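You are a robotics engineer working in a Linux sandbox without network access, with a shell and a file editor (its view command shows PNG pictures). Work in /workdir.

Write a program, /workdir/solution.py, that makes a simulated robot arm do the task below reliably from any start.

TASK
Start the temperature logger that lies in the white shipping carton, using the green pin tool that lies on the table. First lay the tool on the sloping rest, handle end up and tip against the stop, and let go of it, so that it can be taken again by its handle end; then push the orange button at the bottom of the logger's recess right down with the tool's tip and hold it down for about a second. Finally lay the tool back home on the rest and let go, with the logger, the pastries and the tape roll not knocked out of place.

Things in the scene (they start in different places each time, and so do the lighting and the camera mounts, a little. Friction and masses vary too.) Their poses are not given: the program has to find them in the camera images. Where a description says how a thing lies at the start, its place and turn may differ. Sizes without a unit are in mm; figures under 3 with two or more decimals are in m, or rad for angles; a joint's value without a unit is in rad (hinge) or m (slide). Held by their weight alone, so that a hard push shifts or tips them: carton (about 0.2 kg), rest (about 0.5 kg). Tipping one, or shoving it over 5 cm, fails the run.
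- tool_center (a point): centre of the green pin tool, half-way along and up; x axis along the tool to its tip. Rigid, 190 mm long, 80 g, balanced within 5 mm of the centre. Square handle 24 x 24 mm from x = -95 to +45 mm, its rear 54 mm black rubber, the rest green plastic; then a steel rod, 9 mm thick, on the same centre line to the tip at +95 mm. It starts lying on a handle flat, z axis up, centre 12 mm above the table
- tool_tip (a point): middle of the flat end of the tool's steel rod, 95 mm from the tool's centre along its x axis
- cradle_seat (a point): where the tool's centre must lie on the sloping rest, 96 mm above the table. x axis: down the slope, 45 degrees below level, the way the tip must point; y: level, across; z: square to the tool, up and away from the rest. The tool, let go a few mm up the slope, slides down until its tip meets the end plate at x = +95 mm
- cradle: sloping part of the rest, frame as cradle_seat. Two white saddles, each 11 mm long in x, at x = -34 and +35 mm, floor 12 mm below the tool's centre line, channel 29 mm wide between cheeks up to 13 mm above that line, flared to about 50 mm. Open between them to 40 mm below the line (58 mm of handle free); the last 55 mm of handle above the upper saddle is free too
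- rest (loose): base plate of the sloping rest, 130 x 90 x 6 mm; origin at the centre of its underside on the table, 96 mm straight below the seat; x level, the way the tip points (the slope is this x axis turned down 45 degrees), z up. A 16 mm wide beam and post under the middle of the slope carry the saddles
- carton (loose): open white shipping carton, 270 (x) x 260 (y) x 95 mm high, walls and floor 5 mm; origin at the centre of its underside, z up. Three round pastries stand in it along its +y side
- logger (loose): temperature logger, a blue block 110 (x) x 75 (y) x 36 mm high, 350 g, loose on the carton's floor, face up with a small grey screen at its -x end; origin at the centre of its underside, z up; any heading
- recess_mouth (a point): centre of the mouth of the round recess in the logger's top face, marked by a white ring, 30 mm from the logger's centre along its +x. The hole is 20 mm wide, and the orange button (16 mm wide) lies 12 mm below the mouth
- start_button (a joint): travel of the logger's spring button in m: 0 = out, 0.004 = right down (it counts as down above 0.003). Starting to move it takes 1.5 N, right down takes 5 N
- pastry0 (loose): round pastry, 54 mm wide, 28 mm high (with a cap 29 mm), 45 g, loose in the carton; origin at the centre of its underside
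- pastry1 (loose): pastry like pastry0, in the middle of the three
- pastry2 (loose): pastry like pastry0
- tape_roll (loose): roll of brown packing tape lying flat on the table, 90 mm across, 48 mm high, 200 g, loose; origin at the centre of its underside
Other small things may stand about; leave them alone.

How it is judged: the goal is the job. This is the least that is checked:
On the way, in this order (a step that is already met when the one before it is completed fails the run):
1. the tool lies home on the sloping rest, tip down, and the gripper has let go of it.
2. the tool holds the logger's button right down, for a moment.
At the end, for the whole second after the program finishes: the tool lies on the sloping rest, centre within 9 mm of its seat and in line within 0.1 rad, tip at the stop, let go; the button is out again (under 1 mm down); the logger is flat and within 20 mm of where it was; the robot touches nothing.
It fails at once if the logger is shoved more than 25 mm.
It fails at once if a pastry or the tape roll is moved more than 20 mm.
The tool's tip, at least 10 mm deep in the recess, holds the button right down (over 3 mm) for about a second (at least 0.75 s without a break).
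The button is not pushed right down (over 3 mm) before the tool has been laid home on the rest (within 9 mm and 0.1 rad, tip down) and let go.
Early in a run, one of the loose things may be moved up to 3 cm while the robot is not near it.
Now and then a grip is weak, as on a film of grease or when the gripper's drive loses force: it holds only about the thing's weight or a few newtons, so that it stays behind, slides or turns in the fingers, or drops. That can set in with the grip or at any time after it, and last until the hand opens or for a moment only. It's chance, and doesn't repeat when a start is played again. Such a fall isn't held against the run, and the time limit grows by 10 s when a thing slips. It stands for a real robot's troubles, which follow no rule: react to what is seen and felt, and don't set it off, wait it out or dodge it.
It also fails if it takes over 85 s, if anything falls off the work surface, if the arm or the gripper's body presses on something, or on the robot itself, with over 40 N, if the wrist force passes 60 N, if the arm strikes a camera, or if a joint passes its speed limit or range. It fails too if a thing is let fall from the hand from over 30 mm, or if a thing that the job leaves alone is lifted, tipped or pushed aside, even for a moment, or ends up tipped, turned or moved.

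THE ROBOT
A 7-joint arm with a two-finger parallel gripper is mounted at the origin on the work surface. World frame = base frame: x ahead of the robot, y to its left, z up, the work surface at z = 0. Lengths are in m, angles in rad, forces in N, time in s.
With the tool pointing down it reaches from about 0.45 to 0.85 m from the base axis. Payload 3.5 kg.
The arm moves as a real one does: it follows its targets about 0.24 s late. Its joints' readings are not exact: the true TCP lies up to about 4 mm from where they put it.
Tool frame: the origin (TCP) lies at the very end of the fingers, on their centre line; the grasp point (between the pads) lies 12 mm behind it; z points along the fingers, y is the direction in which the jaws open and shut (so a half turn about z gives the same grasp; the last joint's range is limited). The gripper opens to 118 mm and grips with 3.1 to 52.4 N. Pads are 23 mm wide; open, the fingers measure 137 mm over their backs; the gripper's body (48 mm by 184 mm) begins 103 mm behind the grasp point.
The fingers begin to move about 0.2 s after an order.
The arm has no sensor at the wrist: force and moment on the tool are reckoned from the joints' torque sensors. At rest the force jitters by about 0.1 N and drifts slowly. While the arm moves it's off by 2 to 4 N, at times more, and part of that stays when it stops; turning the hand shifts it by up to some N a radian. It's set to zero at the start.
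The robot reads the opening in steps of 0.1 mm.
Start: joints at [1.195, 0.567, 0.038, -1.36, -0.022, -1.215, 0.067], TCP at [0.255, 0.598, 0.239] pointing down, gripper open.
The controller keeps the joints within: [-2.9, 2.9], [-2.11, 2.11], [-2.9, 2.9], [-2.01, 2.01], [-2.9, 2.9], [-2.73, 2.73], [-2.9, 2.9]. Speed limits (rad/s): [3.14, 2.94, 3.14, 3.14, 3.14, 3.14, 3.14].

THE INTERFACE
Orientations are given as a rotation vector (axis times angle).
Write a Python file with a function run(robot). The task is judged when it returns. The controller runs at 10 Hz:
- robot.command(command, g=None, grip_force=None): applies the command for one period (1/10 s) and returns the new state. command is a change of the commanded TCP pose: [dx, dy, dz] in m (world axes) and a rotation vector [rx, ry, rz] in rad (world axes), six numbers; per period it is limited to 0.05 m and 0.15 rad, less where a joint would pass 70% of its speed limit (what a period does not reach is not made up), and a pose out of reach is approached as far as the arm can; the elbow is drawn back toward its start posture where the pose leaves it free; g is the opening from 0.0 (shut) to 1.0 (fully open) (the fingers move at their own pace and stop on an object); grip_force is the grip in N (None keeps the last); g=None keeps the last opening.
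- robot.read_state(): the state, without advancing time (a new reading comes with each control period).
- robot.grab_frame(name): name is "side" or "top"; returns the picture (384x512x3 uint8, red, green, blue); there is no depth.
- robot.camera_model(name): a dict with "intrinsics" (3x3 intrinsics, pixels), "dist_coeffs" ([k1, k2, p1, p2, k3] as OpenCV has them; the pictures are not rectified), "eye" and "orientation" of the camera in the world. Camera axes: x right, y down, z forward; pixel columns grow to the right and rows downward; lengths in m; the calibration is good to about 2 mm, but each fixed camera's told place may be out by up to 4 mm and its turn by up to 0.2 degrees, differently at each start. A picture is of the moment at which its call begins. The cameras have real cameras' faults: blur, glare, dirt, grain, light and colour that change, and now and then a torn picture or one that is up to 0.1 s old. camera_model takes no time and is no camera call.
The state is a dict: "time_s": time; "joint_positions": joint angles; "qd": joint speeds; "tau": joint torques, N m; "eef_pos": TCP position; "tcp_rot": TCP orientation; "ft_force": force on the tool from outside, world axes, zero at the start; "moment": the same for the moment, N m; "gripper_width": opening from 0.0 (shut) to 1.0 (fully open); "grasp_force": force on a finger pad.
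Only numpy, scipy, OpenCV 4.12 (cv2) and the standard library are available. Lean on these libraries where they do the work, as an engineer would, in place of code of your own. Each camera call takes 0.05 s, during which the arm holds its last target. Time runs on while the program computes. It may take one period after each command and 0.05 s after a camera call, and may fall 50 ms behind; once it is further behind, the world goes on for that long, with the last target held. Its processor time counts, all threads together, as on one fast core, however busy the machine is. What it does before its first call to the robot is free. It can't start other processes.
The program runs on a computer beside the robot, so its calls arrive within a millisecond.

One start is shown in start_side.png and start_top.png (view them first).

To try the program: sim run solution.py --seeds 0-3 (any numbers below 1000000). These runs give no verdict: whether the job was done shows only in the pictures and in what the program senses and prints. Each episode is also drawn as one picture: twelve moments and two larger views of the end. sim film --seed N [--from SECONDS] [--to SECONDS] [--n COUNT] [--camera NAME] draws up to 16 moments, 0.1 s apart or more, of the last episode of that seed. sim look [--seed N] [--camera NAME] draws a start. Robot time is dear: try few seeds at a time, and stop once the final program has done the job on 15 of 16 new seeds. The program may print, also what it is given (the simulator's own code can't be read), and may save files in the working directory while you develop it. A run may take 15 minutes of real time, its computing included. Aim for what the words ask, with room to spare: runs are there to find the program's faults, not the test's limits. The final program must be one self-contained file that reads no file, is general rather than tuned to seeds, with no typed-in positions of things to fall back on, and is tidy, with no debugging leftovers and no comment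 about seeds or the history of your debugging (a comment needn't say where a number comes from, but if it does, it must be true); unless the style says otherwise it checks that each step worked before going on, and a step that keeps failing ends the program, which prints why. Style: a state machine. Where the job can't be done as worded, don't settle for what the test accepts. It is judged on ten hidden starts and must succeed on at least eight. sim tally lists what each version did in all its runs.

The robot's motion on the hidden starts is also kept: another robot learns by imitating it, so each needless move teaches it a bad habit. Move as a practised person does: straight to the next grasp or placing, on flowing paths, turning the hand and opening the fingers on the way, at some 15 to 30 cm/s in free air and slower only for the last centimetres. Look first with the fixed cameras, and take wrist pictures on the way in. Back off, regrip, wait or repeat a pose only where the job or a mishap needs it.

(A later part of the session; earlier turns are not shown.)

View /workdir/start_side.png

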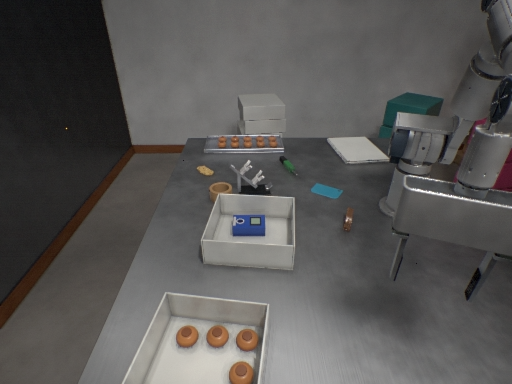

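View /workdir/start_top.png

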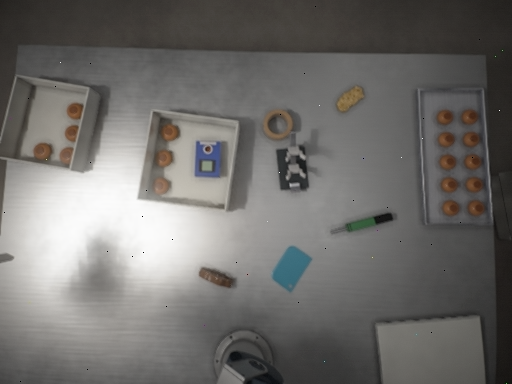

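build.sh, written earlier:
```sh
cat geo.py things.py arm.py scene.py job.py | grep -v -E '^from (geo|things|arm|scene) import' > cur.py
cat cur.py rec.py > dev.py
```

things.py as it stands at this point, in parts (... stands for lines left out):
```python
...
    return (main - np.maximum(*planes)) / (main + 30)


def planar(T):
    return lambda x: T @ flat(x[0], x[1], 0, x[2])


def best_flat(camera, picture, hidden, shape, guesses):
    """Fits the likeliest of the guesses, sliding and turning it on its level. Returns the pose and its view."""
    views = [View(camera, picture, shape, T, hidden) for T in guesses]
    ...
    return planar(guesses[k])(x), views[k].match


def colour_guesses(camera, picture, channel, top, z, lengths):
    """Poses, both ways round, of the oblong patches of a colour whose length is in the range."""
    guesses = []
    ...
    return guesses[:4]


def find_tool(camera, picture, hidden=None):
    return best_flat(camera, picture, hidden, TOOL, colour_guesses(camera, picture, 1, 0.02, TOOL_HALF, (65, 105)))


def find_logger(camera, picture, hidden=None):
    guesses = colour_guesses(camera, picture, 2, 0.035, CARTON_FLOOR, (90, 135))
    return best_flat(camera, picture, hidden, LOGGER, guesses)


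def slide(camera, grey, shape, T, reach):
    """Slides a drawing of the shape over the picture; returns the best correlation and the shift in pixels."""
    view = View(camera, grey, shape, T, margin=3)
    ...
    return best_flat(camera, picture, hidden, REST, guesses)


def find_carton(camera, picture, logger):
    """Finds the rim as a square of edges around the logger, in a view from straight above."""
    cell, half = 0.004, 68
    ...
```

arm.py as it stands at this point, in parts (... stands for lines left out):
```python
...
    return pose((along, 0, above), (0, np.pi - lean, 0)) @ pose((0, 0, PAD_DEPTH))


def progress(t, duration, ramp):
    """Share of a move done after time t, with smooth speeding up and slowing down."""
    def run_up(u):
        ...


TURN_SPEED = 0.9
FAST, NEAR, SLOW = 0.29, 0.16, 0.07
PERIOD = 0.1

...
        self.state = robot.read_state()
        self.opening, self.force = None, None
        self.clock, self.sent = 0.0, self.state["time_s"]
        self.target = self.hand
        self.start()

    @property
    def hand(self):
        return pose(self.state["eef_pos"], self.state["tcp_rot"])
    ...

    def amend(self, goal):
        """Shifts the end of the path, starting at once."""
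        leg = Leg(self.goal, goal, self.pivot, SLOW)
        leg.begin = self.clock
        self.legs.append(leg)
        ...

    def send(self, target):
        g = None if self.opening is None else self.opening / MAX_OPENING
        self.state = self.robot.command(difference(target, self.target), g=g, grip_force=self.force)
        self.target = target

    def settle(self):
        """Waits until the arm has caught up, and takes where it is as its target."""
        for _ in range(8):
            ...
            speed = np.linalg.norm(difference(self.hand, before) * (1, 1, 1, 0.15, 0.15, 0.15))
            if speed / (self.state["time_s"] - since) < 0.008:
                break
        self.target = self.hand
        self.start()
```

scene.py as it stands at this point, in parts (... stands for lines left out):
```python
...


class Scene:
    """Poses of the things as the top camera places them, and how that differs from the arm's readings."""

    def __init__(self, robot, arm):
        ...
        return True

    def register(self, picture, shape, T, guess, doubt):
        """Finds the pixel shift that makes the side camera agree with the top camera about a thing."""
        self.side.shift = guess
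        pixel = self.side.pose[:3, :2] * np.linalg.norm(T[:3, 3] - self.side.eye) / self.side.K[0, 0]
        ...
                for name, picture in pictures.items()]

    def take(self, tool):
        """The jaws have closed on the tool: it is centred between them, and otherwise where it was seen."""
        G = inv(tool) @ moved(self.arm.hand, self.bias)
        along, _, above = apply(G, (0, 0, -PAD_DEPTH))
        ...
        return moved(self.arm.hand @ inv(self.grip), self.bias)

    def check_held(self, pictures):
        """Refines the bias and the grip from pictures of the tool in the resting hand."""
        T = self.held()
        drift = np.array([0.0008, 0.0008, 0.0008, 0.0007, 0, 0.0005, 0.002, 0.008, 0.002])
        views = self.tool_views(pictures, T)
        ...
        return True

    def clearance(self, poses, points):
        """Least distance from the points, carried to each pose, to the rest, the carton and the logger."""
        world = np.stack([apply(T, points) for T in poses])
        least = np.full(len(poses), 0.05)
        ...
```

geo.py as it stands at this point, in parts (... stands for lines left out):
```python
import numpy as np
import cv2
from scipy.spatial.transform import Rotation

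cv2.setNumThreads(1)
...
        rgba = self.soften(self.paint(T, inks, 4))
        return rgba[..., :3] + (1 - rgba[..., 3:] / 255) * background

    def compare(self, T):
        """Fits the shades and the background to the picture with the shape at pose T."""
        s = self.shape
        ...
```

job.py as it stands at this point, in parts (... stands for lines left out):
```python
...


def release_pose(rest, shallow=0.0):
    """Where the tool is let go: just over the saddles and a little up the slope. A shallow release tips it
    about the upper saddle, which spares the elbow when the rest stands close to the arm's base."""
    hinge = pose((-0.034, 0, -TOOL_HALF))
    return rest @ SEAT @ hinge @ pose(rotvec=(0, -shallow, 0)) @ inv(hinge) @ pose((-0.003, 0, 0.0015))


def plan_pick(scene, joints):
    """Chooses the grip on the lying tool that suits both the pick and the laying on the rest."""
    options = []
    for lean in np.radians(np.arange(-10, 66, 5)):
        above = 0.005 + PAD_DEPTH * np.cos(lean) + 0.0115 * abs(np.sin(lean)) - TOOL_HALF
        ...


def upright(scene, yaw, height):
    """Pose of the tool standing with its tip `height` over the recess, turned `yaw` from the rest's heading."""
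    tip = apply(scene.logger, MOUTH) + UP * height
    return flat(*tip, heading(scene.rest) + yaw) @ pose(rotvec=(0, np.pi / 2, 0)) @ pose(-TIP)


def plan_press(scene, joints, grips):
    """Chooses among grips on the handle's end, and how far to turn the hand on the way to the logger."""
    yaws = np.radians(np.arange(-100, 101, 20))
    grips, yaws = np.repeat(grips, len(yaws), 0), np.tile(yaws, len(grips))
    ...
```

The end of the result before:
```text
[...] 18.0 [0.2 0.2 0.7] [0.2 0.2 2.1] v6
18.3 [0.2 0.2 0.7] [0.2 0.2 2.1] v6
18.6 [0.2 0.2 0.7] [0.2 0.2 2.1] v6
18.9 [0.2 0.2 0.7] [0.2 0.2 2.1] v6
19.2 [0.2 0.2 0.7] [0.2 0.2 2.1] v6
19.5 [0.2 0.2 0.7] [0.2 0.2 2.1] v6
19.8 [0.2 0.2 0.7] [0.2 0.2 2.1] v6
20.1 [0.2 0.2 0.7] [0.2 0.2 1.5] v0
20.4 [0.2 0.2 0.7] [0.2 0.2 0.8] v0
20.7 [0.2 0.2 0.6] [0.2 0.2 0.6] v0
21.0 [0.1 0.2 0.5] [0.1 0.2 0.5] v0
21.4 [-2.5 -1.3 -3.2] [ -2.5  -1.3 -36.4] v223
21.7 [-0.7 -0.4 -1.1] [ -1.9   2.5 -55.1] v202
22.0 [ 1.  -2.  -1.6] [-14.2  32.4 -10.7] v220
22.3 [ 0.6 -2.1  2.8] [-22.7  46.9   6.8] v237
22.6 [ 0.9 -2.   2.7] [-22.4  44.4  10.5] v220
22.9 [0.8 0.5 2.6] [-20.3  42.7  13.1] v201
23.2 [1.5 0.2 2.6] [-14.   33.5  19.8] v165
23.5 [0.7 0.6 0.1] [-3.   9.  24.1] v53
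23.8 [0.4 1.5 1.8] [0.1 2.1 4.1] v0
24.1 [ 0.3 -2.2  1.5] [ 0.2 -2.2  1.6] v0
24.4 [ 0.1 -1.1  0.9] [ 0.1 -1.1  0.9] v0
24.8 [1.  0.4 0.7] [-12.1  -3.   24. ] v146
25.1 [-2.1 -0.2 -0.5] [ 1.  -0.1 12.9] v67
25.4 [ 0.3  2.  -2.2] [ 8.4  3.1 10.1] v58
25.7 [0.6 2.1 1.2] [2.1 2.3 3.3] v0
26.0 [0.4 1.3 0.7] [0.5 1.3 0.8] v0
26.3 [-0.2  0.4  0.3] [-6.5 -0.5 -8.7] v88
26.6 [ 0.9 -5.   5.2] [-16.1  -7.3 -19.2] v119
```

```bash
cd /workdir; python3 - <<'E'
s=open('things.py').read()
a=s.index("def slide(");b=s.index("def find_carton")
s=s[:a]+'''def slide(camera, grey, shape, T, reach, hidden=None):
    """Slides a drawing of the shape over the picture, up to `reach` pixels each way.
    Returns the best correlation and the pose, moved on its level, that gives it."""
    view = View(camera, grey, shape, T, margin=3)
    drawing = view.soften(view.paint(T, shape.colours.mean(1).tolist(), 1, blank=120))
    (x, y), (w, h) = view.low, view.size
    x0, y0 = max(x - reach, 0), max(y - reach, 0)
    window = np.s_[y0:y + h + reach, x0:x + w + reach]
    area = grey[window]
    if hidden is not None and not hidden[window].all():
        area = np.where(hidden[window], np.median(area[hidden[window] == 0]), area)
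    _, score, _, (u, v) = cv2.minMaxLoc(cv2.matchTemplate(area, drawing, cv2.TM_CCOEFF_NORMED))
    middle = apply(T, shape.points.mean(0))
    spot = camera.project(middle) + (u + x0 - x, v + y0 - y)
    return score, moved(T, camera.at_height(spot, middle[2])[0] - middle)


def find_rest(camera, picture):
    grey = picture.mean(-1, dtype=np.float32)

    def best(starts, reach, count):
        scored = [slide(camera, grey, REST, T, reach) for T in starts]
        return [T for _, T in sorted(scored, key=lambda s: -s[0])[:count]]

    grid = [flat(x, y, 0, yaw) for x in (0.45, 0.65) for y in np.arange(-0.4, 0.5, 0.2)
            for yaw in np.arange(0, 2 * np.pi, np.pi / 8)]
    closer = [T @ flat(0, 0, 0, turn) for T in best(grid, 38, 6) for turn in (-0.15, 0, 0.15)]
    return best_flat(camera, picture, REST, best(closer, 13, 3))


'''+s[b:]
a=s.index("def best_flat(");b=s.index("def colour_guesses")
s=s[:a]+'''def likeness(views, T):
    """How well the shape at pose T explains the views, weighted by how much of it each one shows."""
    for view in views:
        view.compare(T)
    return sum(v.match * v.seen for v in views) / max(sum(v.seen for v in views), 0.25)


def best_flat(camera, picture, shape, guesses):
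    """Fits the likeliest of the guesses, sliding and turning it on its level. None if none is convincing."""
    if not guesses:
        return None
    T, view = max(((T, View(camera, picture, shape, T)) for T in guesses), key=lambda g: likeness(g[1:], g[0]))
    x, _ = fit([view], planar(T), PLANAR_STEPS, rounds=10)
    return planar(T)(x) if view.match > 0.5 else None


'''+s[b:]
s=s.replace("picture, hidden=None):\n    return best_flat(camera, picture, hidden,","picture):\n    return best_flat(camera, picture,").replace("def find_logger(camera, picture, hidden=None)","def find_logger(camera, picture)").replace("best_flat(camera, picture, hidden, LOGGER","best_flat(camera, picture, LOGGER")
s=s.replace("def planar(T):","PLANAR_STEPS = (0.001, 0.001, 0.02)\n\n\ndef planar(T):")
s+='''

GREEN_LINE = np.array([[x, 0, 0] for x in np.linspace(-0.034, 0.034, 9)])
PLAIN_LINE = np.array([[x, 0, 0] for x in (-0.085, -0.072, -0.06, -0.05, 0.055, 0.068)])


def greenness(camera, picture, hidden, poses):
    """For tool poses (n, 4, 4): the share of the green part that looks green less that of the other
    parts, and the share of the green part that is not hidden."""
    line = np.vstack([GREEN_LINE, PLAIN_LINE])
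    uv = camera.project(line @ poses[:, :3, :3].transpose(0, 2, 1) + poses[:, None, :3, 3])
    u, v = np.clip(np.round(uv), 0, (511, 383)).astype(int).transpose(2, 0, 1)
    clear = hidden[v, u] == 0
    green = np.clip(tint(picture, 1)[v, u] / 0.15, 0, 1) * clear
    n = len(GREEN_LINE)
    return (green[:, :n].sum(1) - green[:, n:].sum(1)) / n, clear[:, :n].mean(1)
'''
open('things.py','w').write(s)
s=open('arm.py').read()
a=s.index("    def settle(self)")
s=s[:a]+'''    def wait(self):
        self.send(self.target)

    def halt(self, back=(0, 0, 0)):
        """Drops the path and pulls the target back to where the arm is."""
        self.send(moved(self.hand, back))
        self.start()

    def settle(self):
        """Waits until the arm has all but stopped."""
        for _ in range(10):
            self.wait()
            if self.speed < 0.012:
                break
        if np.linalg.norm(self.hand[:3, 3] - self.target[:3, 3]) > 0.008:
            self.target = self.hand         # part of the path was out of reach and is not made up
        self.start()
'''
s=s.replace('''        self.state = self.robot.command(difference(target, self.target), g=g, grip_force=self.force)
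        self.target = target
''','''        self.before, since = self.hand, self.state["time_s"]
        self.state = self.robot.command(difference(target, self.target), g=g, grip_force=self.force)
        self.target = target
        way = difference(self.hand, self.before) * (1, 1, 1, 0.15, 0.15, 0.15)
        self.speed = np.linalg.norm(way) / max(self.state["time_s"] - since, PERIOD)
''').replace("        self.target = self.hand\n        self.start()\n\n    @property","        self.target = self.before = self.hand\n        self.speed = 0.0\n        self.start()\n\n    @property")
s=s.replace("FAST, NEAR, SLOW = 0.29, 0.16, 0.07","FAST, NEAR, SLOW, FEEL = 0.28, 0.17, 0.05, 0.02").replace("self.pivot, SLOW)","self.pivot, NEAR)")
open('arm.py','w').write(s)
E
cat > scene.py <<'E'
from things import *
from arm import *
# ---------------------------------------------------------------- what is known of the scene

LINK_RADII = ((0, 2, 0.07), (2, 3, 0.07), (3, 4, 0.048), (4, 5, 0.042))
TOOL_STEPS = [0.001] * 3 + [0.02] * 3


def variances(*sigmas):
    return np.diag(np.square(sigmas))


class Scene:
    """Poses of the things as the top camera places them, and how that differs from the arm's readings."""

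    def __init__(self, robot, arm):
        self.robot, self.arm = robot, arm
        self.cameras = {name: Camera(robot.camera_model(name)) for name in ("side", "top")}
        self.top, self.side = self.cameras["top"], self.cameras["side"]
        self.at = {}                # shape: pose
        self.carton = None
        self.side_shifts = []       # (place, pixel shift that makes the side camera agree with the top one)
        self.grip = None            # TCP pose in the tool's frame while it is held
        self.bias = np.zeros(3)     # seen position less the arm's reading
        self.doubt = np.eye(9) * 0.003 ** 2     # covariance of the bias and of the tool's pose in the hand

    @property
    def seat(self):
        return self.at[REST] @ SEAT

    @property
    def mouth(self):
        return apply(self.at[LOGGER], MOUTH)

    @property
    def held(self):
        return moved(self.arm.hand @ inv(self.grip), self.bias)

    def to_arm(self, T):
        return moved(T, -self.bias)

    def shoot(self, *names):
        pictures = {name: clean(self.robot.grab_frame(name)) for name in names or self.cameras}
        self.arm.state = self.robot.read_state()
        return pictures

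    def hidden(self, name, shape, T):
        """Mask of the pixels where something known may stand between a camera and the shape at pose T."""
        camera, hand = self.cameras[name], moved(self.arm.hand, self.bias)
        ends = kinematics(self.arm.joints[None])[0][0]
        solids = [np.vstack([ends[a] + CORNERS * r, ends[b] + CORNERS * r]) for a, b, r in LINK_RADII]
        solids += [apply(hand, b.corners) for b in BODY + fingers(self.arm.width)]
        others = [apply(self.carton, w.corners) for w in WALLS] if name == "side" else []
        if shape is TOOL:
            others += [apply(self.at[REST], b.corners) for b in REST.boxes]
            solids += [apply(self.at[REST], b.corners) for b in CHEEKS]
        elif self.grip is not None:
            solids += [apply(self.held, b.corners) for b in TOOL.boxes]
        depth = np.linalg.norm(T[:3, 3] - camera.eye)
        solids += [c for c in others if np.linalg.norm(c.mean(0) - camera.eye) < depth - 0.04]
        mask = np.zeros((384, 512), np.uint8)
        for corners in solids:
            cv2.fillConvexPoly(mask, cv2.convexHull(np.int32(camera.project(corners) * 16)), 1, cv2.LINE_8, 4)
        return cv2.dilate(mask, np.ones((3, 3), np.uint8))

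    def masks(self, pictures, shape, T):
        """Readies the cameras for a look at the shape near pose T."""
        if self.side_shifts:
            self.side.shift = min(self.side_shifts, key=lambda s: np.linalg.norm(s[0] - T[:2, 3]))[1]
        return {name: self.hidden(name, shape, T) for name in pictures}

    def views(self, pictures, masks, shape, T):
        """The views that show enough of the shape."""
        views = [View(self.cameras[name], pictures[name], shape, T, masks[name]) for name in pictures]
        return [v for v in views if v.shown(T) > 0.25]

    def survey(self):
        top = clean(np.sort([self.robot.grab_frame("top") for _ in range(3)], 0)[1])
        pictures = self.shoot("side")
        self.at = {shape: find(self.top, top)
                   for shape, find in ((LOGGER, find_logger), (REST, find_rest), (TOOL, find_tool))}
        if any(T is None for T in self.at.values()):
            return False
        self.carton = find_carton(self.top, top, self.at[LOGGER])
        for shape in self.at:
            self.register(pictures, shape)
        print('  shifts', [s.round(2) for _, s in self.side_shifts])
        return True

    def register(self, pictures, shape):
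        """Finds the pixel shift that makes the side camera agree with the top camera about a thing."""
        T = self.at[shape]
        views = self.views(pictures, self.masks(pictures, shape, T), shape, T)
        pixel = self.side.pose[:3, :2] * np.linalg.norm(T[:3, 3] - self.side.eye) / self.side.K[0, 0]
        doubt = 0.35 if self.side_shifts else 2.0
        x, _ = fit(views, lambda x: moved(T, pixel @ x), (0.4, 0.4), variances(doubt, doubt), rounds=10)
        shift = self.side.project(T[:3, 3] + pixel @ x) - self.side.project(T[:3, 3])
        self.side_shifts.append((T[:2, 3], self.side.shift + shift))

    def track(self, pictures, shape, refine=False):
        """Looks whether a standing thing has been moved by a few centimetres; True if it has.
        With `refine`, small changes are taken over too."""
        old = self.at[shape]
        masks = self.masks(pictures, shape, old)
        views = self.views(pictures, masks, shape, old)
        views = [v for v in views if v.shown(old) > (0.8 if v.camera is self.top else 0.45)]
        if not views:
            return False
        pictures = {name: pictures[name] for name in pictures if any(v.camera is self.cameras[name] for v in views)}
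        was = likeness(views, old)
        guesses = [slide(self.cameras[n], p.mean(-1, dtype=np.float32), shape, old, 12, masks[n])[1]
                   for n, p in pictures.items()]
        if shape is not REST and "top" in pictures:
            guesses += [T for T in COLOUR_GUESSES[shape](self.top, pictures["top"])]
        guesses = [T for T in guesses if 0.005 < np.linalg.norm(T[:3, 3] - old[:3, 3]) < 0.045
                   and T[:3, 0] @ old[:3, 0] > 0]
        scored = [(likeness(self.views(pictures, masks, shape, T), T), T) for T in guesses]
        score, T = max(scored, key=lambda s: s[0], default=(0, old))
        if score < was - 0.1:
            if not refine:
                return False
            T = old
        views = self.views(pictures, masks, shape, T)
        x, _ = fit(views, planar(T), PLANAR_STEPS, variances(0.004, 0.004, 0.03), rounds=6)
        T = planar(T)(x)
        now, way = likeness(views, T), np.linalg.norm(T[:3, 3] - old[:3, 3])
        shifted = way > 0.004 and now > max(was + 0.08, 0.5)
        print('  track', 'TRL'[[TOOL, REST, LOGGER].index(shape)], list(pictures), round(was, 2), round(now, 2), ((T - old)[:2, 3] * 1e3).round(1), round(heading(inv(old) @ T), 3), shifted)
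        if shifted or (refine and "top" in pictures and way <= 0.004 and now > 0.5):
            self.at[shape] = T
            if shifted and shape is LOGGER and "top" in pictures:
                self.carton = find_carton(self.top, pictures["top"], T)
        return shifted

    def take(self):
        """The jaws have closed on the tool: it is centred between them, and otherwise where it was seen."""
        tool = self.at[TOOL]
        G = inv(tool) @ moved(self.arm.hand, self.bias)
        along, _, above = apply(G, (0, 0, -PAD_DEPTH))
        self.grip = grip(along, above, lean_of(G))
        link = np.zeros((9, 3))
        link[:3], link[[3, 5]] = np.eye(3), -tool[:3, [0, 2]].T
        own = variances(0, 0, 0, 0.001, 0.0003, 0.0007, 0.005, 0.008, 0.004)
        self.doubt = link @ self.doubt[:3, :3] @ link.T + own

    def glance(self):
        """While the arm moves: is the green of the tool about where it should be? A picture may be old."""
        pictures = self.shoot("side")
        T = self.held
        way = difference(self.arm.before @ inv(self.grip), self.arm.hand @ inv(self.grip))
        poses = np.array([stepped(T, way * share) for share in (0, 0.35, 0.7)])
        green, clear = greenness(self.side, pictures["side"], self.masks(pictures, TOOL, T)["side"], poses)
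        print('  glance', green.round(1), clear.round(1))
        return clear.min() < 0.4 or (green / clear).max() > 0.5

    def measure_grip(self, pictures):
        """Refines the bias and the grip from pictures of the tool in the resting hand.
        Returns "firm", "slipped" (the grip is then the new one) or "unseen"."""
        T = self.held
        masks = self.masks(pictures, TOOL, T)
        prior = self.doubt + variances(0.0007, 0.0007, 0.0007, 0.0005, 0, 0.0003, 0.002, 0.006, 0.002)
        for verdict in ("firm", "slipped"):
            views = self.views(pictures, masks, TOOL, T)
            if not views:
                break
            x, doubt = fit(views, lambda x: moved(T @ pose(x[3:6], x[6:]), x[:3]), [0.001] * 3 + TOOL_STEPS, prior)
            T = moved(T @ pose(x[3:6], x[6:]), x[:3])
            like, surprise = likeness(views, T), x @ np.linalg.solve(prior, x)
            print('  held', verdict, (x * 1e3).round(1), np.sqrt(np.diag(doubt)[:3] * 1e6).round(1), [(round(float(v.match), 2), round(float(v.seen), 2)) for v in views], round(surprise, 1))
            if like > 0.5 and surprise < 16:
                self.bias, self.doubt = self.bias + x[:3], doubt
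                self.grip = inv(T) @ moved(self.arm.hand, self.bias)
                return verdict
            T = self.search_hand(pictures, masks)
            prior = prior + variances(0, 0, 0, 0.01, 0, 0.01, 0, 0.1, 0)
        return "unseen"

    def search_hand(self, pictures, masks):
        """The pose that best covers the green in the pictures, among those a tool between the pads can have."""
        hand = moved(self.arm.hand, self.bias) @ pose((0, 0, -PAD_DEPTH))
        offsets = np.array([pose((-along, 0, -above)) for along in np.arange(-0.1, 0.05, 0.005)
                            for above in (-0.012, -0.004, 0.004, 0.012)])
        turns = np.array([pose(rotvec=(0, lean - np.pi, 0)) for lean in np.radians(np.arange(-60, 170, 4))])
        poses = (hand @ turns[:, None] @ offsets).reshape(-1, 4, 4)
        score = sum(greenness(self.cameras[n], p, masks[n], poses)[0] for n, p in pictures.items())
        best = poses[np.argsort(-score)[:8]]
        return max(best, key=lambda T: likeness(self.views(pictures, masks, TOOL, T), T))

    def seated(self, pictures):
        """Does the tool lie home on the rest?"""
        seat = self.seat
        views = self.views(pictures, self.masks(pictures, TOOL, seat), TOOL, seat)
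        x, _ = fit(views, lambda x: seat @ pose(x[:3], x[3:]), TOOL_STEPS,
                   variances(0.006, 0.0015, 0.002, 0.01, 0.04, 0.02))
        T = seat @ pose(x[:3], x[3:])
        like = likeness(views, T)
        print('  seated', (x * 1e3).round(1), [(round(float(v.match), 2), round(float(v.seen), 2)) for v in views])
        if like < 0.5 or np.linalg.norm(x[:3]) > 0.006 or np.linalg.norm(x[3:]) > 0.07:
            return False
        self.at[TOOL] = seat
        return True

    def locate_tool(self, pictures):
        """Finds the tool after a mishap, however it lies."""
        found = []
        for pixels in blobs(tint(pictures["top"], 1), 0.08)[:3]:
            spread = self.top.at_height(pixels, 0.02)[:, :2]
            axis = np.linalg.eigh(np.cov(spread.T))[1][:, 1]
            for turn in (0, np.pi):
                yaw = np.arctan2(axis[1], axis[0]) + turn
                poses = np.array([flat(*self.top.at_height(pixels.mean(0), z)[0], yaw + swing) @ pose((along, 0, 0), (0, pitch, 0))
                                  for z in np.arange(TOOL_HALF, 0.125, 0.008) for swing in (-0.12, 0, 0.12)
                                  for pitch in np.radians(np.arange(-60, 61, 10)) for along in (-0.015, 0, 0.015)])
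                poses = poses[poses[:, 2, 3] > np.abs(poses[:, 2, 0]) * 0.095]
                masks = self.masks(pictures, TOOL, poses[0])
                score = sum(greenness(self.cameras[n], p, masks[n], poses)[0] for n, p in pictures.items())
                T = poses[np.argmax(score - 0.1 * np.abs(poses[:, 2, 0]) - poses[:, 2, 3])]
                found.append((likeness(self.views(pictures, masks, TOOL, T), T) + 0.2 * score.max(), T))
        if not found:
            return False
        T = max(found, key=lambda f: f[0])[1]
        views = self.views(pictures, self.masks(pictures, TOOL, T), TOOL, T)
        x, _ = fit(views, lambda x: T @ pose(x[:3], x[3:]), TOOL_STEPS,
                   variances(0.01, 0.01, 0.006, 0.01, 0.1, 0.2), rounds=14)
        T = T @ pose(x[:3], x[3:])
        pitch = -np.arcsin(T[2, 0])
        print('  located', (T[:3, 3] * 1e3).round(), np.degrees([heading(T), pitch]).round(), [(round(float(v.match), 2), round(float(v.seen), 2)) for v in views])
        if likeness(views, T) < 0.5:
            return False
        inside = np.abs(apply(inv(self.carton), T[:3, 3])[:2]).max() < 0.13
        floor = TOOL_HALF + CARTON_FLOOR * inside
        if T[2, 3] < floor + 0.006 and abs(pitch) < 0.1:
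            T = flat(*self.top.at_height(self.top.project(T[:3, 3]), floor)[0], heading(T))
        else:
            T = flat(*T[:3, 3], heading(T)) @ pose(rotvec=(0, pitch, 0))
        self.at[TOOL] = T
        return True

    def clearance(self, poses, points):
        """Least distance from the points, carried to each pose, to the rest, the carton and the logger."""
        world = points @ poses[:, :3, :3].transpose(0, 2, 1) + poses[:, None, :3, 3]
        least = np.full(len(poses), 0.02)
        for T, boxes in ((self.at[REST], REST.boxes), (self.carton, WALLS), (self.at[LOGGER], LOGGER.boxes)):
            local = apply(inv(T), world)
            corners = np.vstack([b.corners for b in boxes])
            close = ((local > corners.min(0) - 0.02) & (local < corners.max(0) + 0.02)).all(-1)
            if close.any():
                np.minimum.at(least, np.nonzero(close)[0], np.min([b.distance(local[close]) for b in boxes], 0))
        return least
E
python3 - <<'E'
s=open('/workdir/things.py').read()
a=s.index("def find_tool(");b=s.index("def slide(")
s=s[:a]+'''COLOUR_GUESSES = {TOOL: partial(colour_guesses, channel=1, top=0.02, z=TOOL_HALF, lengths=(65, 105)),
                  LOGGER: partial(colour_guesses, channel=2, top=0.035, z=CARTON_FLOOR, lengths=(90, 135))}


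def find_tool(camera, picture):
    return best_flat(camera, picture, TOOL, COLOUR_GUESSES[TOOL](camera, picture))


def find_logger(camera, picture):
    return best_flat(camera, picture, LOGGER, COLOUR_GUESSES[LOGGER](camera, picture))


'''+s[b:]
open('/workdir/things.py','w').write(s)
s=open('/workdir/geo.py').read()
s=s.replace("import numpy as np\nimport cv2\n","from functools import partial\n\nimport cv2\nimport numpy as np\n")
s=s.replace("    def compare(self, T):",'''    def shown(self, T):
        """Share of the shape that is not hidden."""
        cover = self.soften(self.paint(T, [255] * len(self.shape.colours), 1))
        return (cover * self.clear).sum() / max(cover.sum(), 1)

    def compare(self, T):''')
open('/workdir/geo.py','w').write(s)
s=open('/workdir/arm.py').read()
s=s.replace("def progress(",'''def lean_of(G):
    return np.arctan2(G[0, 2], -G[2, 2])


def progress(''')
open('/workdir/arm.py','w').write(s)
E
cat > job.py <<'E'
from scene import *
# ---------------------------------------------------------------- planning

PICK_OPENING, RELEASE_OPENING, PASS_OPENING = 0.052, 0.036, 0.082
GRIP_FORCE, LOOSE_FORCE = 45.0, 3.1
HANDLE_END = -0.070
UP = np.array([0, 0, 1.0])
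PICK_POINTS = surface(BODY[:1] + fingers(PICK_OPENING))
PLACE_POINTS = surface(fingers(RELEASE_OPENING), 0.006)
TOO_COSTLY = 7.0


def release_pose(scene, upslope=0.005, shallow=0.0):
    """Where the tool is let go: just over the saddles and a little up the slope. A shallow release tips it
    about the upper saddle, which spares the elbow when the rest stands close to the arm's base."""
    hinge = pose((-0.034, 0, -TOOL_HALF))
    return scene.seat @ hinge @ pose(rotvec=(0, -shallow, 0)) @ inv(hinge) @ pose((-upslope, 0, 0.002))


def crowding(clearance, wanted):
    return (np.maximum(wanted - clearance, 0) / (0.4 * wanted)) ** 2


def place_costs(scene, joints, grips, upslopes=(0.005,)):
    """For each grip, with the arm coming from the matching joints: the best release pose and its cost."""
    options = [(u, s) for u in upslopes for s in (0, 0.06, 0.12)]
    releases = np.array([release_pose(scene, *o) for o in options])
    hands = (releases @ grips[:, None]).reshape(-1, 4, 4)
    cost = strain(*follow(np.repeat(joints, len(options), 0), hands)) + crowding(scene.clearance(hands, PLACE_POINTS), 0.009)
    cost = cost.reshape(len(grips), -1) + [5 * s + 20 * abs(u - 0.004) for u, s in options]
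    return releases[cost.argmin(1)], cost.min(1)


def plan_release(scene, joints):
    releases, costs = place_costs(scene, joints[None], scene.grip[None], (0.003, 0.005, 0.007, 0.010))
    return releases[0], costs[0]


def plan_pick(scene, joints):
    """Chooses the grip on the lying tool that suits both the pick and the laying on the rest.
    Returns the grip and the cost of the pick alone."""
    options = []
    for lean in np.radians(np.arange(-30, 66, 5)):
        above = 0.005 + PAD_DEPTH * np.cos(lean) + 0.0115 * abs(np.sin(lean)) - TOOL_HALF
        for along, cost in ((0.009 * np.tan(lean) + 0.002, 0.0), (HANDLE_END, 0.8)):
            options.append((grip(along, above, lean), cost))
    grips, preference = map(np.array, zip(*options))
    picks = scene.at[TOOL] @ grips
    at_pick, short = follow(np.tile(joints, (len(picks), 1)), picks)
    room = np.min([scene.clearance(picks + pose(UP * z) - np.eye(4), PICK_POINTS) for z in (0, 0.04)], 0)
    pick_cost = strain(at_pick, short) + crowding(room, 0.016)
    place_cost = place_costs(scene, at_pick, grips)[1]
    best = np.argmin(preference + pick_cost + np.minimum(place_cost, TOO_COSTLY))
    print('  pick', (grips[best][:3, 3] * 1e3).round(), np.degrees(lean_of(grips[best])).round(), pick_cost[best].round(2), place_cost[best].round(2))
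    return grips[best], pick_cost[best]


def upright(scene, yaw, height):
    """Pose of the tool standing with its tip `height` over the recess, turned `yaw` from the rest's heading."""
    return flat(*scene.mouth + UP * height, heading(scene.at[REST]) + yaw) @ pose(rotvec=(0, np.pi / 2, 0)) @ pose(-TIP)


def plan_press(scene, joints, grips):
    """Chooses among grips on the handle's end, and how far to turn the hand on the way to the logger."""
    yaws = np.radians(np.arange(-100, 101, 20))
    at_seat, short = follow(np.tile(joints, (len(grips), 1)), scene.seat @ grips)
    cost = strain(at_seat, short) + 0.15 * np.abs([np.pi / 2 - lean_of(G) for G in grips])
    presses = (np.array([upright(scene, yaw, -0.016) for yaw in yaws]) @ grips[:, None]).reshape(-1, 4, 4)
    # A hand that leans towards the top camera would hide the tool from it.
    towards = (scene.top.eye - scene.mouth)[:2]
    hiding = np.maximum(-presses[:, :2, 2] @ towards / np.linalg.norm(towards), 0)
    reach = strain(*follow(np.repeat(at_seat, len(yaws), 0), presses))
    cost = cost[:, None] + (reach + hiding).reshape(len(grips), -1) + 0.25 * np.abs(yaws)
    g, y = np.unravel_index(cost.argmin(), cost.shape)
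    print('  press', np.degrees(lean_of(grips[g])).round(), np.degrees(yaws[y]).round(), cost.min().round(2))
    return grips[g], yaws[y]


# ---------------------------------------------------------------- the state machine

BUTTON_DEPTH = 0.016        # of the tip under the mouth, with the button right down
PRESS_FORCE, HOLD_TIME = 12.0, 0.9
STIFFNESS = 8000.0
MAX_VISITS = 6


class GiveUp(Exception):
    pass


class Job:
    """Each state is a method that does one step, checks it, and returns the next state."""

    def __init__(self, robot):
        self.arm = Arm(robot)
        self.scene = Scene(robot, self.arm)
        self.laid = self.pressed = False
        self.spot = None        # free place on the table: where the tool was first taken from
        self.yaw = 0.0

    def run(self):
        state, visits = self.survey, {}
        while state is not None:
            name = state.__name__
            visits[name] = visits.get(name, 0) + 1
            if visits[name] > MAX_VISITS:
                raise GiveUp(f"step '{name}' keeps failing")
            print(f"{self.arm.state['time_s']:5.1f} s  {name}")
            state = state()

    # Building blocks

    def holding(self):
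        return self.arm.width > 0.018

    def travel(self, limit=15.0, watch=False):
        """Follows the path. Stops short, returning False, at a bump over `limit` N or if the tool gets away."""
        arm = self.arm
        base, doubts, ticks = arm.push, 0, 0
        while arm.remaining > 0:
            arm.tick()
            ticks += 1
            bump = arm.push - base
            if np.linalg.norm(bump) > limit:
                print(f"  bumped into something: {bump.round(1)} N")
                arm.halt(0.003 * bump / np.linalg.norm(bump))
                return False
            if watch and arm.remaining > 0.3 and (doubts or ticks % 4 == 0):
                doubts = 0 if self.scene.glance() else doubts + 1
            if doubts > 1 or (self.scene.grip is not None and not self.holding()):
                arm.halt(arm.hand[:3, 3] - arm.before[:3, 3])
                return False
        return True

    def close(self):
        """Closes the jaws on the tool; False if they did not find it."""
        arm = self.arm
        arm.wait()
        arm.opening, arm.force = 0.0, GRIP_FORCE
        for _ in range(10):
            width = arm.width
            arm.wait()
            if arm.width < 0.036 and (arm.state["grasp_force"] > GRIP_FORCE / 2 or width - arm.width < 0.0005):
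                break
        if not 0.018 < arm.width < 0.036:
            return False
        self.scene.take()
        return True

    def open(self, opening):
        arm = self.arm
        arm.opening, arm.force, self.scene.grip = opening, GRIP_FORCE, None
        for _ in range(10):
            arm.wait()
            if arm.width > opening - 0.006:
                break

    def goal_for(self, tool):
        return self.scene.to_arm(tool) @ self.scene.grip

    def start_carry(self, height):
        """Begins a path for the held tool by raising its lower end to the height."""
        arm, tool = self.arm, self.scene.held
        arm.start(apply(inv(self.scene.grip), TIP))
        rise = height - apply(tool, [TIP, -TIP])[:, 2].min()
        if rise > 0.005:
            arm.add(moved(arm.target, UP * rise), FAST)

    def inspect(self, shape, refine=False):
        """With the hand at rest: updates a thing's pose and the grip; returns the verdict on the grip."""
        for _ in range(2):
            if not self.holding():
                break
            pictures = self.scene.shoot()
            self.scene.track(pictures, shape, refine)
            verdict = self.scene.measure_grip(pictures)
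            if verdict != "unseen":
                self.pictures = pictures
                return verdict
        return "unseen"

    # The job

    def survey(self):
        return self.pick if self.scene.survey() else self.survey

    def pick(self):
        arm, scene = self.arm, self.scene
        G, cost = plan_pick(scene, arm.joints)
        if cost > TOO_COSTLY:
            raise GiveUp("the tool lies where the hand cannot take it")
        goal = scene.to_arm(scene.at[TOOL] @ G)
        arm.opening = PICK_OPENING
        arm.start()
        arm.add(moved(goal, UP * (0.185 - goal[2, 3])), FAST)
        arm.add(goal, NEAR, 0.07)
        # Things may still be moved while the hand is on its way, so it keeps an eye on them.
        looks = [(2.5, "top", (TOOL, REST)), (1.8, "top", (TOOL,)), (0.9, "side", (TOOL,))] if self.spot is None else []
        base = arm.push
        while arm.remaining > 0:
            arm.tick()
            if np.linalg.norm(arm.push - base) > 15:
                arm.halt(UP * 0.004)
                return self.search
            if looks and arm.remaining < looks[0][0]:
                _, camera, shapes = looks.pop(0)
                pictures = scene.shoot(camera)
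                if any([scene.track(pictures, shape) for shape in shapes]):
                    if arm.remaining > 1.5:
                        G, _ = plan_pick(scene, arm.joints)
                    arm.amend(scene.to_arm(scene.at[TOOL] @ G))
        if self.spot is None:
            self.spot = scene.at[TOOL]
        if not self.close():
            return self.search
        pictures = scene.shoot()
        scene.track(pictures, REST)
        scene.measure_grip(pictures)
        return self.carry_to_rest

    def carry_to_rest(self):
        arm, scene = self.arm, self.scene
        release, cost = plan_release(scene, arm.joints)
        if cost > TOO_COSTLY:
            return self.set_down
        self.start_carry(0.14)
        arm.add(self.goal_for(moved(release, UP * 0.105)), FAST, 0.045)
        arm.add(self.goal_for(moved(release, UP * 0.065)), NEAR, 0.04)
        if not self.travel(watch=True):
            return self.assess
        arm.settle()
        return self.lay if self.inspect(REST) != "unseen" else self.search

    def lay(self):
        arm, scene = self.arm, self.scene
        release, cost = plan_release(scene, arm.joints)
        if cost > TOO_COSTLY:
            return self.set_down
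        goal = self.goal_for(release)
        lean = np.clip(lean_of(scene.grip), 0, np.pi / 4)
        way_in = release[:3, :3] @ (-np.sin(lean), 0, np.cos(lean))
        arm.start(apply(inv(scene.grip), TIP))
        arm.add(moved(goal, way_in * 0.028 / np.cos(lean)), NEAR)
        arm.add(goal, SLOW, 0.008)
        if not self.travel(limit=9.0) and (not self.holding() or (inv(release) @ scene.held)[2, 3] > 0.005):
            return self.back_off
        arm.wait()
        passes_saddle = not self.pressed and scene.grip[0, 3] > -0.04
        self.open(PASS_OPENING if passes_saddle else RELEASE_OPENING if self.pressed else PICK_OPENING)
        if self.pressed:
            return self.withdraw
        self.laid = any(scene.seated(scene.shoot()) for _ in range(3))
        return self.regrip if self.laid else self.search

    def regrip(self):
        arm, scene = self.arm, self.scene
        grips = np.array([grip(HANDLE_END, 0, lean) for lean in np.radians(np.arange(40, 91, 5))])
        G, self.yaw = plan_press(scene, arm.joints, grips)
        goal = scene.to_arm(scene.seat @ G)
        arm.start((0, 0, -PAD_DEPTH))
        if np.linalg.norm(goal[:3, 3] - arm.hand[:3, 3]) > 0.1:
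            arm.opening = PICK_OPENING
            arm.add(moved(goal, UP * 0.07), FAST)
        arm.add(goal, NEAR, 0.03)
        if not (self.travel() and self.close()):
            return self.search
        pictures = scene.shoot()
        scene.track(pictures, LOGGER)
        scene.measure_grip(pictures)
        return self.carry_to_logger

    def carry_to_logger(self):
        arm, scene = self.arm, self.scene
        self.start_carry(0.135)
        arm.add(self.goal_for(upright(scene, self.yaw, 0.095)), FAST, 0.035)
        arm.add(self.goal_for(upright(scene, self.yaw, 0.016)), NEAR, 0.03)
        if not self.travel(watch=True):
            return self.assess
        arm.settle()
        return self.aim

    def aim(self):
        verdict = self.inspect(LOGGER)
        if verdict == "unseen":
            return self.search
        self.scene.track(self.pictures, REST, refine=True)
        return self.press if self.can_press() else self.carry_to_rest

    def can_press(self):
        G = self.scene.grip
        return -0.09 < apply(G, (0, 0, -PAD_DEPTH))[0] < -0.03 and 0.6 < lean_of(G) < 2.0

    def press(self):
        arm, scene = self.arm, self.scene
        base = arm.push

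        def felt():
            return (arm.push - base)[2], scene.mouth[2] - apply(scene.held, TIP)[2]

        arm.start(apply(inv(scene.grip), TIP))
        arm.add(self.goal_for(upright(scene, self.yaw, 0.005)), SLOW)
        arm.add(self.goal_for(upright(scene, self.yaw, -0.011)), FEEL, 0.002)
        arm.add(self.goal_for(upright(scene, self.yaw, -BUTTON_DEPTH - 0.008)), FEEL / 2, 0.001)
        while arm.remaining > 0 and felt()[0] < 7 and self.holding():
            arm.tick()
            print('   ', ((apply(scene.held, TIP) - scene.mouth) * 1e3).round(1), (arm.push - base).round(1))
        force, depth = felt()
        if force < 7 or depth < 0.010:
            print(f"  the press failed: {force:.1f} N at {depth * 1000:.0f} mm")
            arm.halt(UP * 0.002)
            return self.back_off
        arm.send(moved(arm.target, UP * (arm.hand[2, 3] - arm.target[2, 3] - max(PRESS_FORCE - force, 0) / STIFFNESS - 0.0005)))
        since = arm.state["time_s"]
        while arm.state["time_s"] < since + HOLD_TIME - PERIOD / 2:
            force, _ = felt()
            print('  h', ((apply(scene.held, TIP) - scene.mouth) * 1e3).round(1), (arm.push - base).round(1))
            if force < 6:
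                print("  the button was not held down")
                return self.back_off
            arm.send(moved(arm.target, UP * 0.25 * (force - PRESS_FORCE) / STIFFNESS))
        self.pressed = True
        return self.carry_to_rest

    def withdraw(self):
        arm, scene = self.arm, self.scene
        arm.start()
        arm.add(moved(arm.target, UP * 0.07), NEAR)
        self.travel()
        return None if any(scene.seated(scene.shoot()) for _ in range(3)) else self.search

    # Mishaps

    def back_off(self):
        arm = self.arm
        arm.start()
        arm.add(moved(arm.target, UP * 0.03), NEAR)
        self.travel(limit=40)
        return self.assess

    def assess(self):
        self.arm.settle()
        if self.inspect(REST) == "unseen":
            return self.search
        if self.laid and not self.pressed and self.can_press():
            over = np.linalg.norm((apply(self.scene.held, TIP) - self.scene.mouth)[:2]) < 0.015
            return self.aim if over else self.carry_to_logger
        return self.carry_to_rest

    def set_down(self):
        raise GiveUp("set down")

    def search(self):
        arm, scene = self.arm, self.scene
        self.open(PICK_OPENING)
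        arm.start()
        high = moved(arm.target, UP * max(0.24 - arm.target[2, 3], 0))
        arm.add(high, FAST)
        azimuth = np.arctan2(high[1, 3], high[0, 3])
        azimuth = -0.75 if azimuth > 0.1 else 0.6
        arm.add(flat(0.6 * np.cos(azimuth), 0.6 * np.sin(azimuth), 0.24, azimuth) @ pose(rotvec=(np.pi, 0, 0)), FAST, 0.04)
        self.travel(limit=30)
        pictures = scene.shoot()
        scene.track(pictures, REST, refine=True)
        scene.track(pictures, LOGGER)
        if scene.seated(pictures):
            self.laid = True
            return None if self.pressed else self.regrip
        return self.pick if scene.locate_tool(pictures) else self.search


def run(robot):
    try:
        Job(robot).run()
    except GiveUp as reason:
        print("Giving up:", reason)
E
sh build.sh; sim run dev.py --seeds 2
```

```text
seed 2: ran (34.39 s, 6.29 s of it while the program computed)
  peaks (forces smoothed over 0.04 s; joint_speed as a share of its limit): {'wrist_N': 55.15, 'joint_speed': 0.18}
  printed:
    id 11867
      0.0 s  survey
      shifts [array([-0.37,  0.98]), array([-0.44,  1.05]), array([-0.56,  1.11])]
      0.2 s  pick
      pick [15.  0. -0.] 35.0 0.0 0.41
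      track R ['top'] -0.05 0.88 [10.1 27.2] -0.003 True
      pick [15.  0. -0.] 35.0 0.0 0.37
      held firm [ 0.   1.8 -0.2 -0.5 -0.  -0.3 -0.1  6.8 -0.7] [1.7 1.6 3.1] [(0.67, 0.54)] 1.1
      6.1 s  carry_to_rest
      bumped into something: [  1.6  -4.  -19.7] N
      6.3 s  assess
      held firm [-0.1 -0.4  0.3  0.1 -0.   0.1 -0.   2.6 -0.1] [1.5 1.3 3.1] [(0.64, 0.51)] 0.3
      6.5 s  carry_to_rest
      glance [0.3 0.4 0.6] [0.3 0.4 0.7]
      7.3 s  assess
      7.5 s  search
      track R ['side', 'top'] 0.89 0.88 [-0.5  0. ] 0.0 False
      seated [-1.8 -0.4 -0.2 -0.   3.   0.7] [(-0.14, 0.51), (-0.22, 0.88)]
      located [ 523. -223.   16.] [168.  -3.] [(0.9, 0.71), (0.8, 1.0)]
     11.3 s  pick
      pick [15.  0. -0.] 35.0 0.0 0.39
     16.6 s  search
      bumped into something: [ -5.2  -4.7 -47.6] N
      track R ['side'] 0.9 0.9 [-0.2  0.5] 0.011 False
      seated [ 0.1 -0.4 -0.2  0.3  3.6 -1.8] [(-0.2, 0.51), (-0.05, 0.77)]
      located [ -42. -735.   75.] [-90.  50.] [(0.19, 1.0)]
     17.3 s  search
      bumped into something: [-10.3  -1.1 -32.1] N
      track R ['side'] 0.9 0.9 [-0.2  0.5] 0.01 False
      seated [-1.1 -0.6 -0.1 -0.3  4.3 -1.1] [(-0.24, 0.51), (-0.12, 0.8)]
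      located [ -42. -740.   68.] [ 69. -41.] [(0.1, 1.0)]
     18.9 s  search
      track R ['side', 'top'] 0.88 0.88 [-0.1 -0. ] 0.001 False
      seated [-1.9 -0.5 -0.3 -0.4  5.1  0.6] [(-0.14, 0.51), (-0.18, 0.88)]
      located [ 523. -223.   15.] [168.  -3.] [(0.9, 0.71), (0.8, 1.0)]
     24.0 s  pick
      pick [15.  0. -0.] 35.0 0.0 0.39
      held firm [ 0.   0.5 -0.1 -0.2 -0.  -0.3  0.   5.2 -0.5] [1.4 1.2 3.2] [(0.68, 0.51)] 0.6
     29.2 s  carry_to_rest
      bumped into something: [  0.   -2.1 -20.7] N
     29.7 s  assess
      held firm [-0.3  0.1 -0.2 -0.4 -0.  -0.1 -0.   5.1 -0.5] [1.2 1.1 3.2] [(0.65, 0.52)] 0.5
     30.2 s  carry_to_rest
      bumped into something: [ -3.7  -3.3 -37.7] N
     30.6 s  assess
      held firm [ 0.1 -0.1 -0.  -0.2 -0.   0.  -0.1  4.8 -0.3] [1.2 1.1 3.2] [(0.66, 0.52)] 0.3
     31.1 s  carry_to_rest
      bumped into something: [ -5.7  -0.6 -36.2] N
     31.6 s  assess
      held firm [-0.2 -0.2  0.2 -0.2  0.  -0.3  0.   6.6 -0.4] [1.1 1.1 3.2] [(0.67, 0.5)] 0.4
     32.1 s  carry_to_rest
      bumped into something: [ -7.5  -3.2 -36. ] N
     32.5 s  assess
      held firm [-0.2  0.  -0.1 -0.1  0.  -0.  -0.1  6.2 -0.5] [1.1 1.1 3.2] [(0.67, 0.51)] 0.4
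    Giving up: step 'carry_to_rest' keeps failing
seed 2 drawn, picture: /workdir/pics/film_24_2.png
1 run
```

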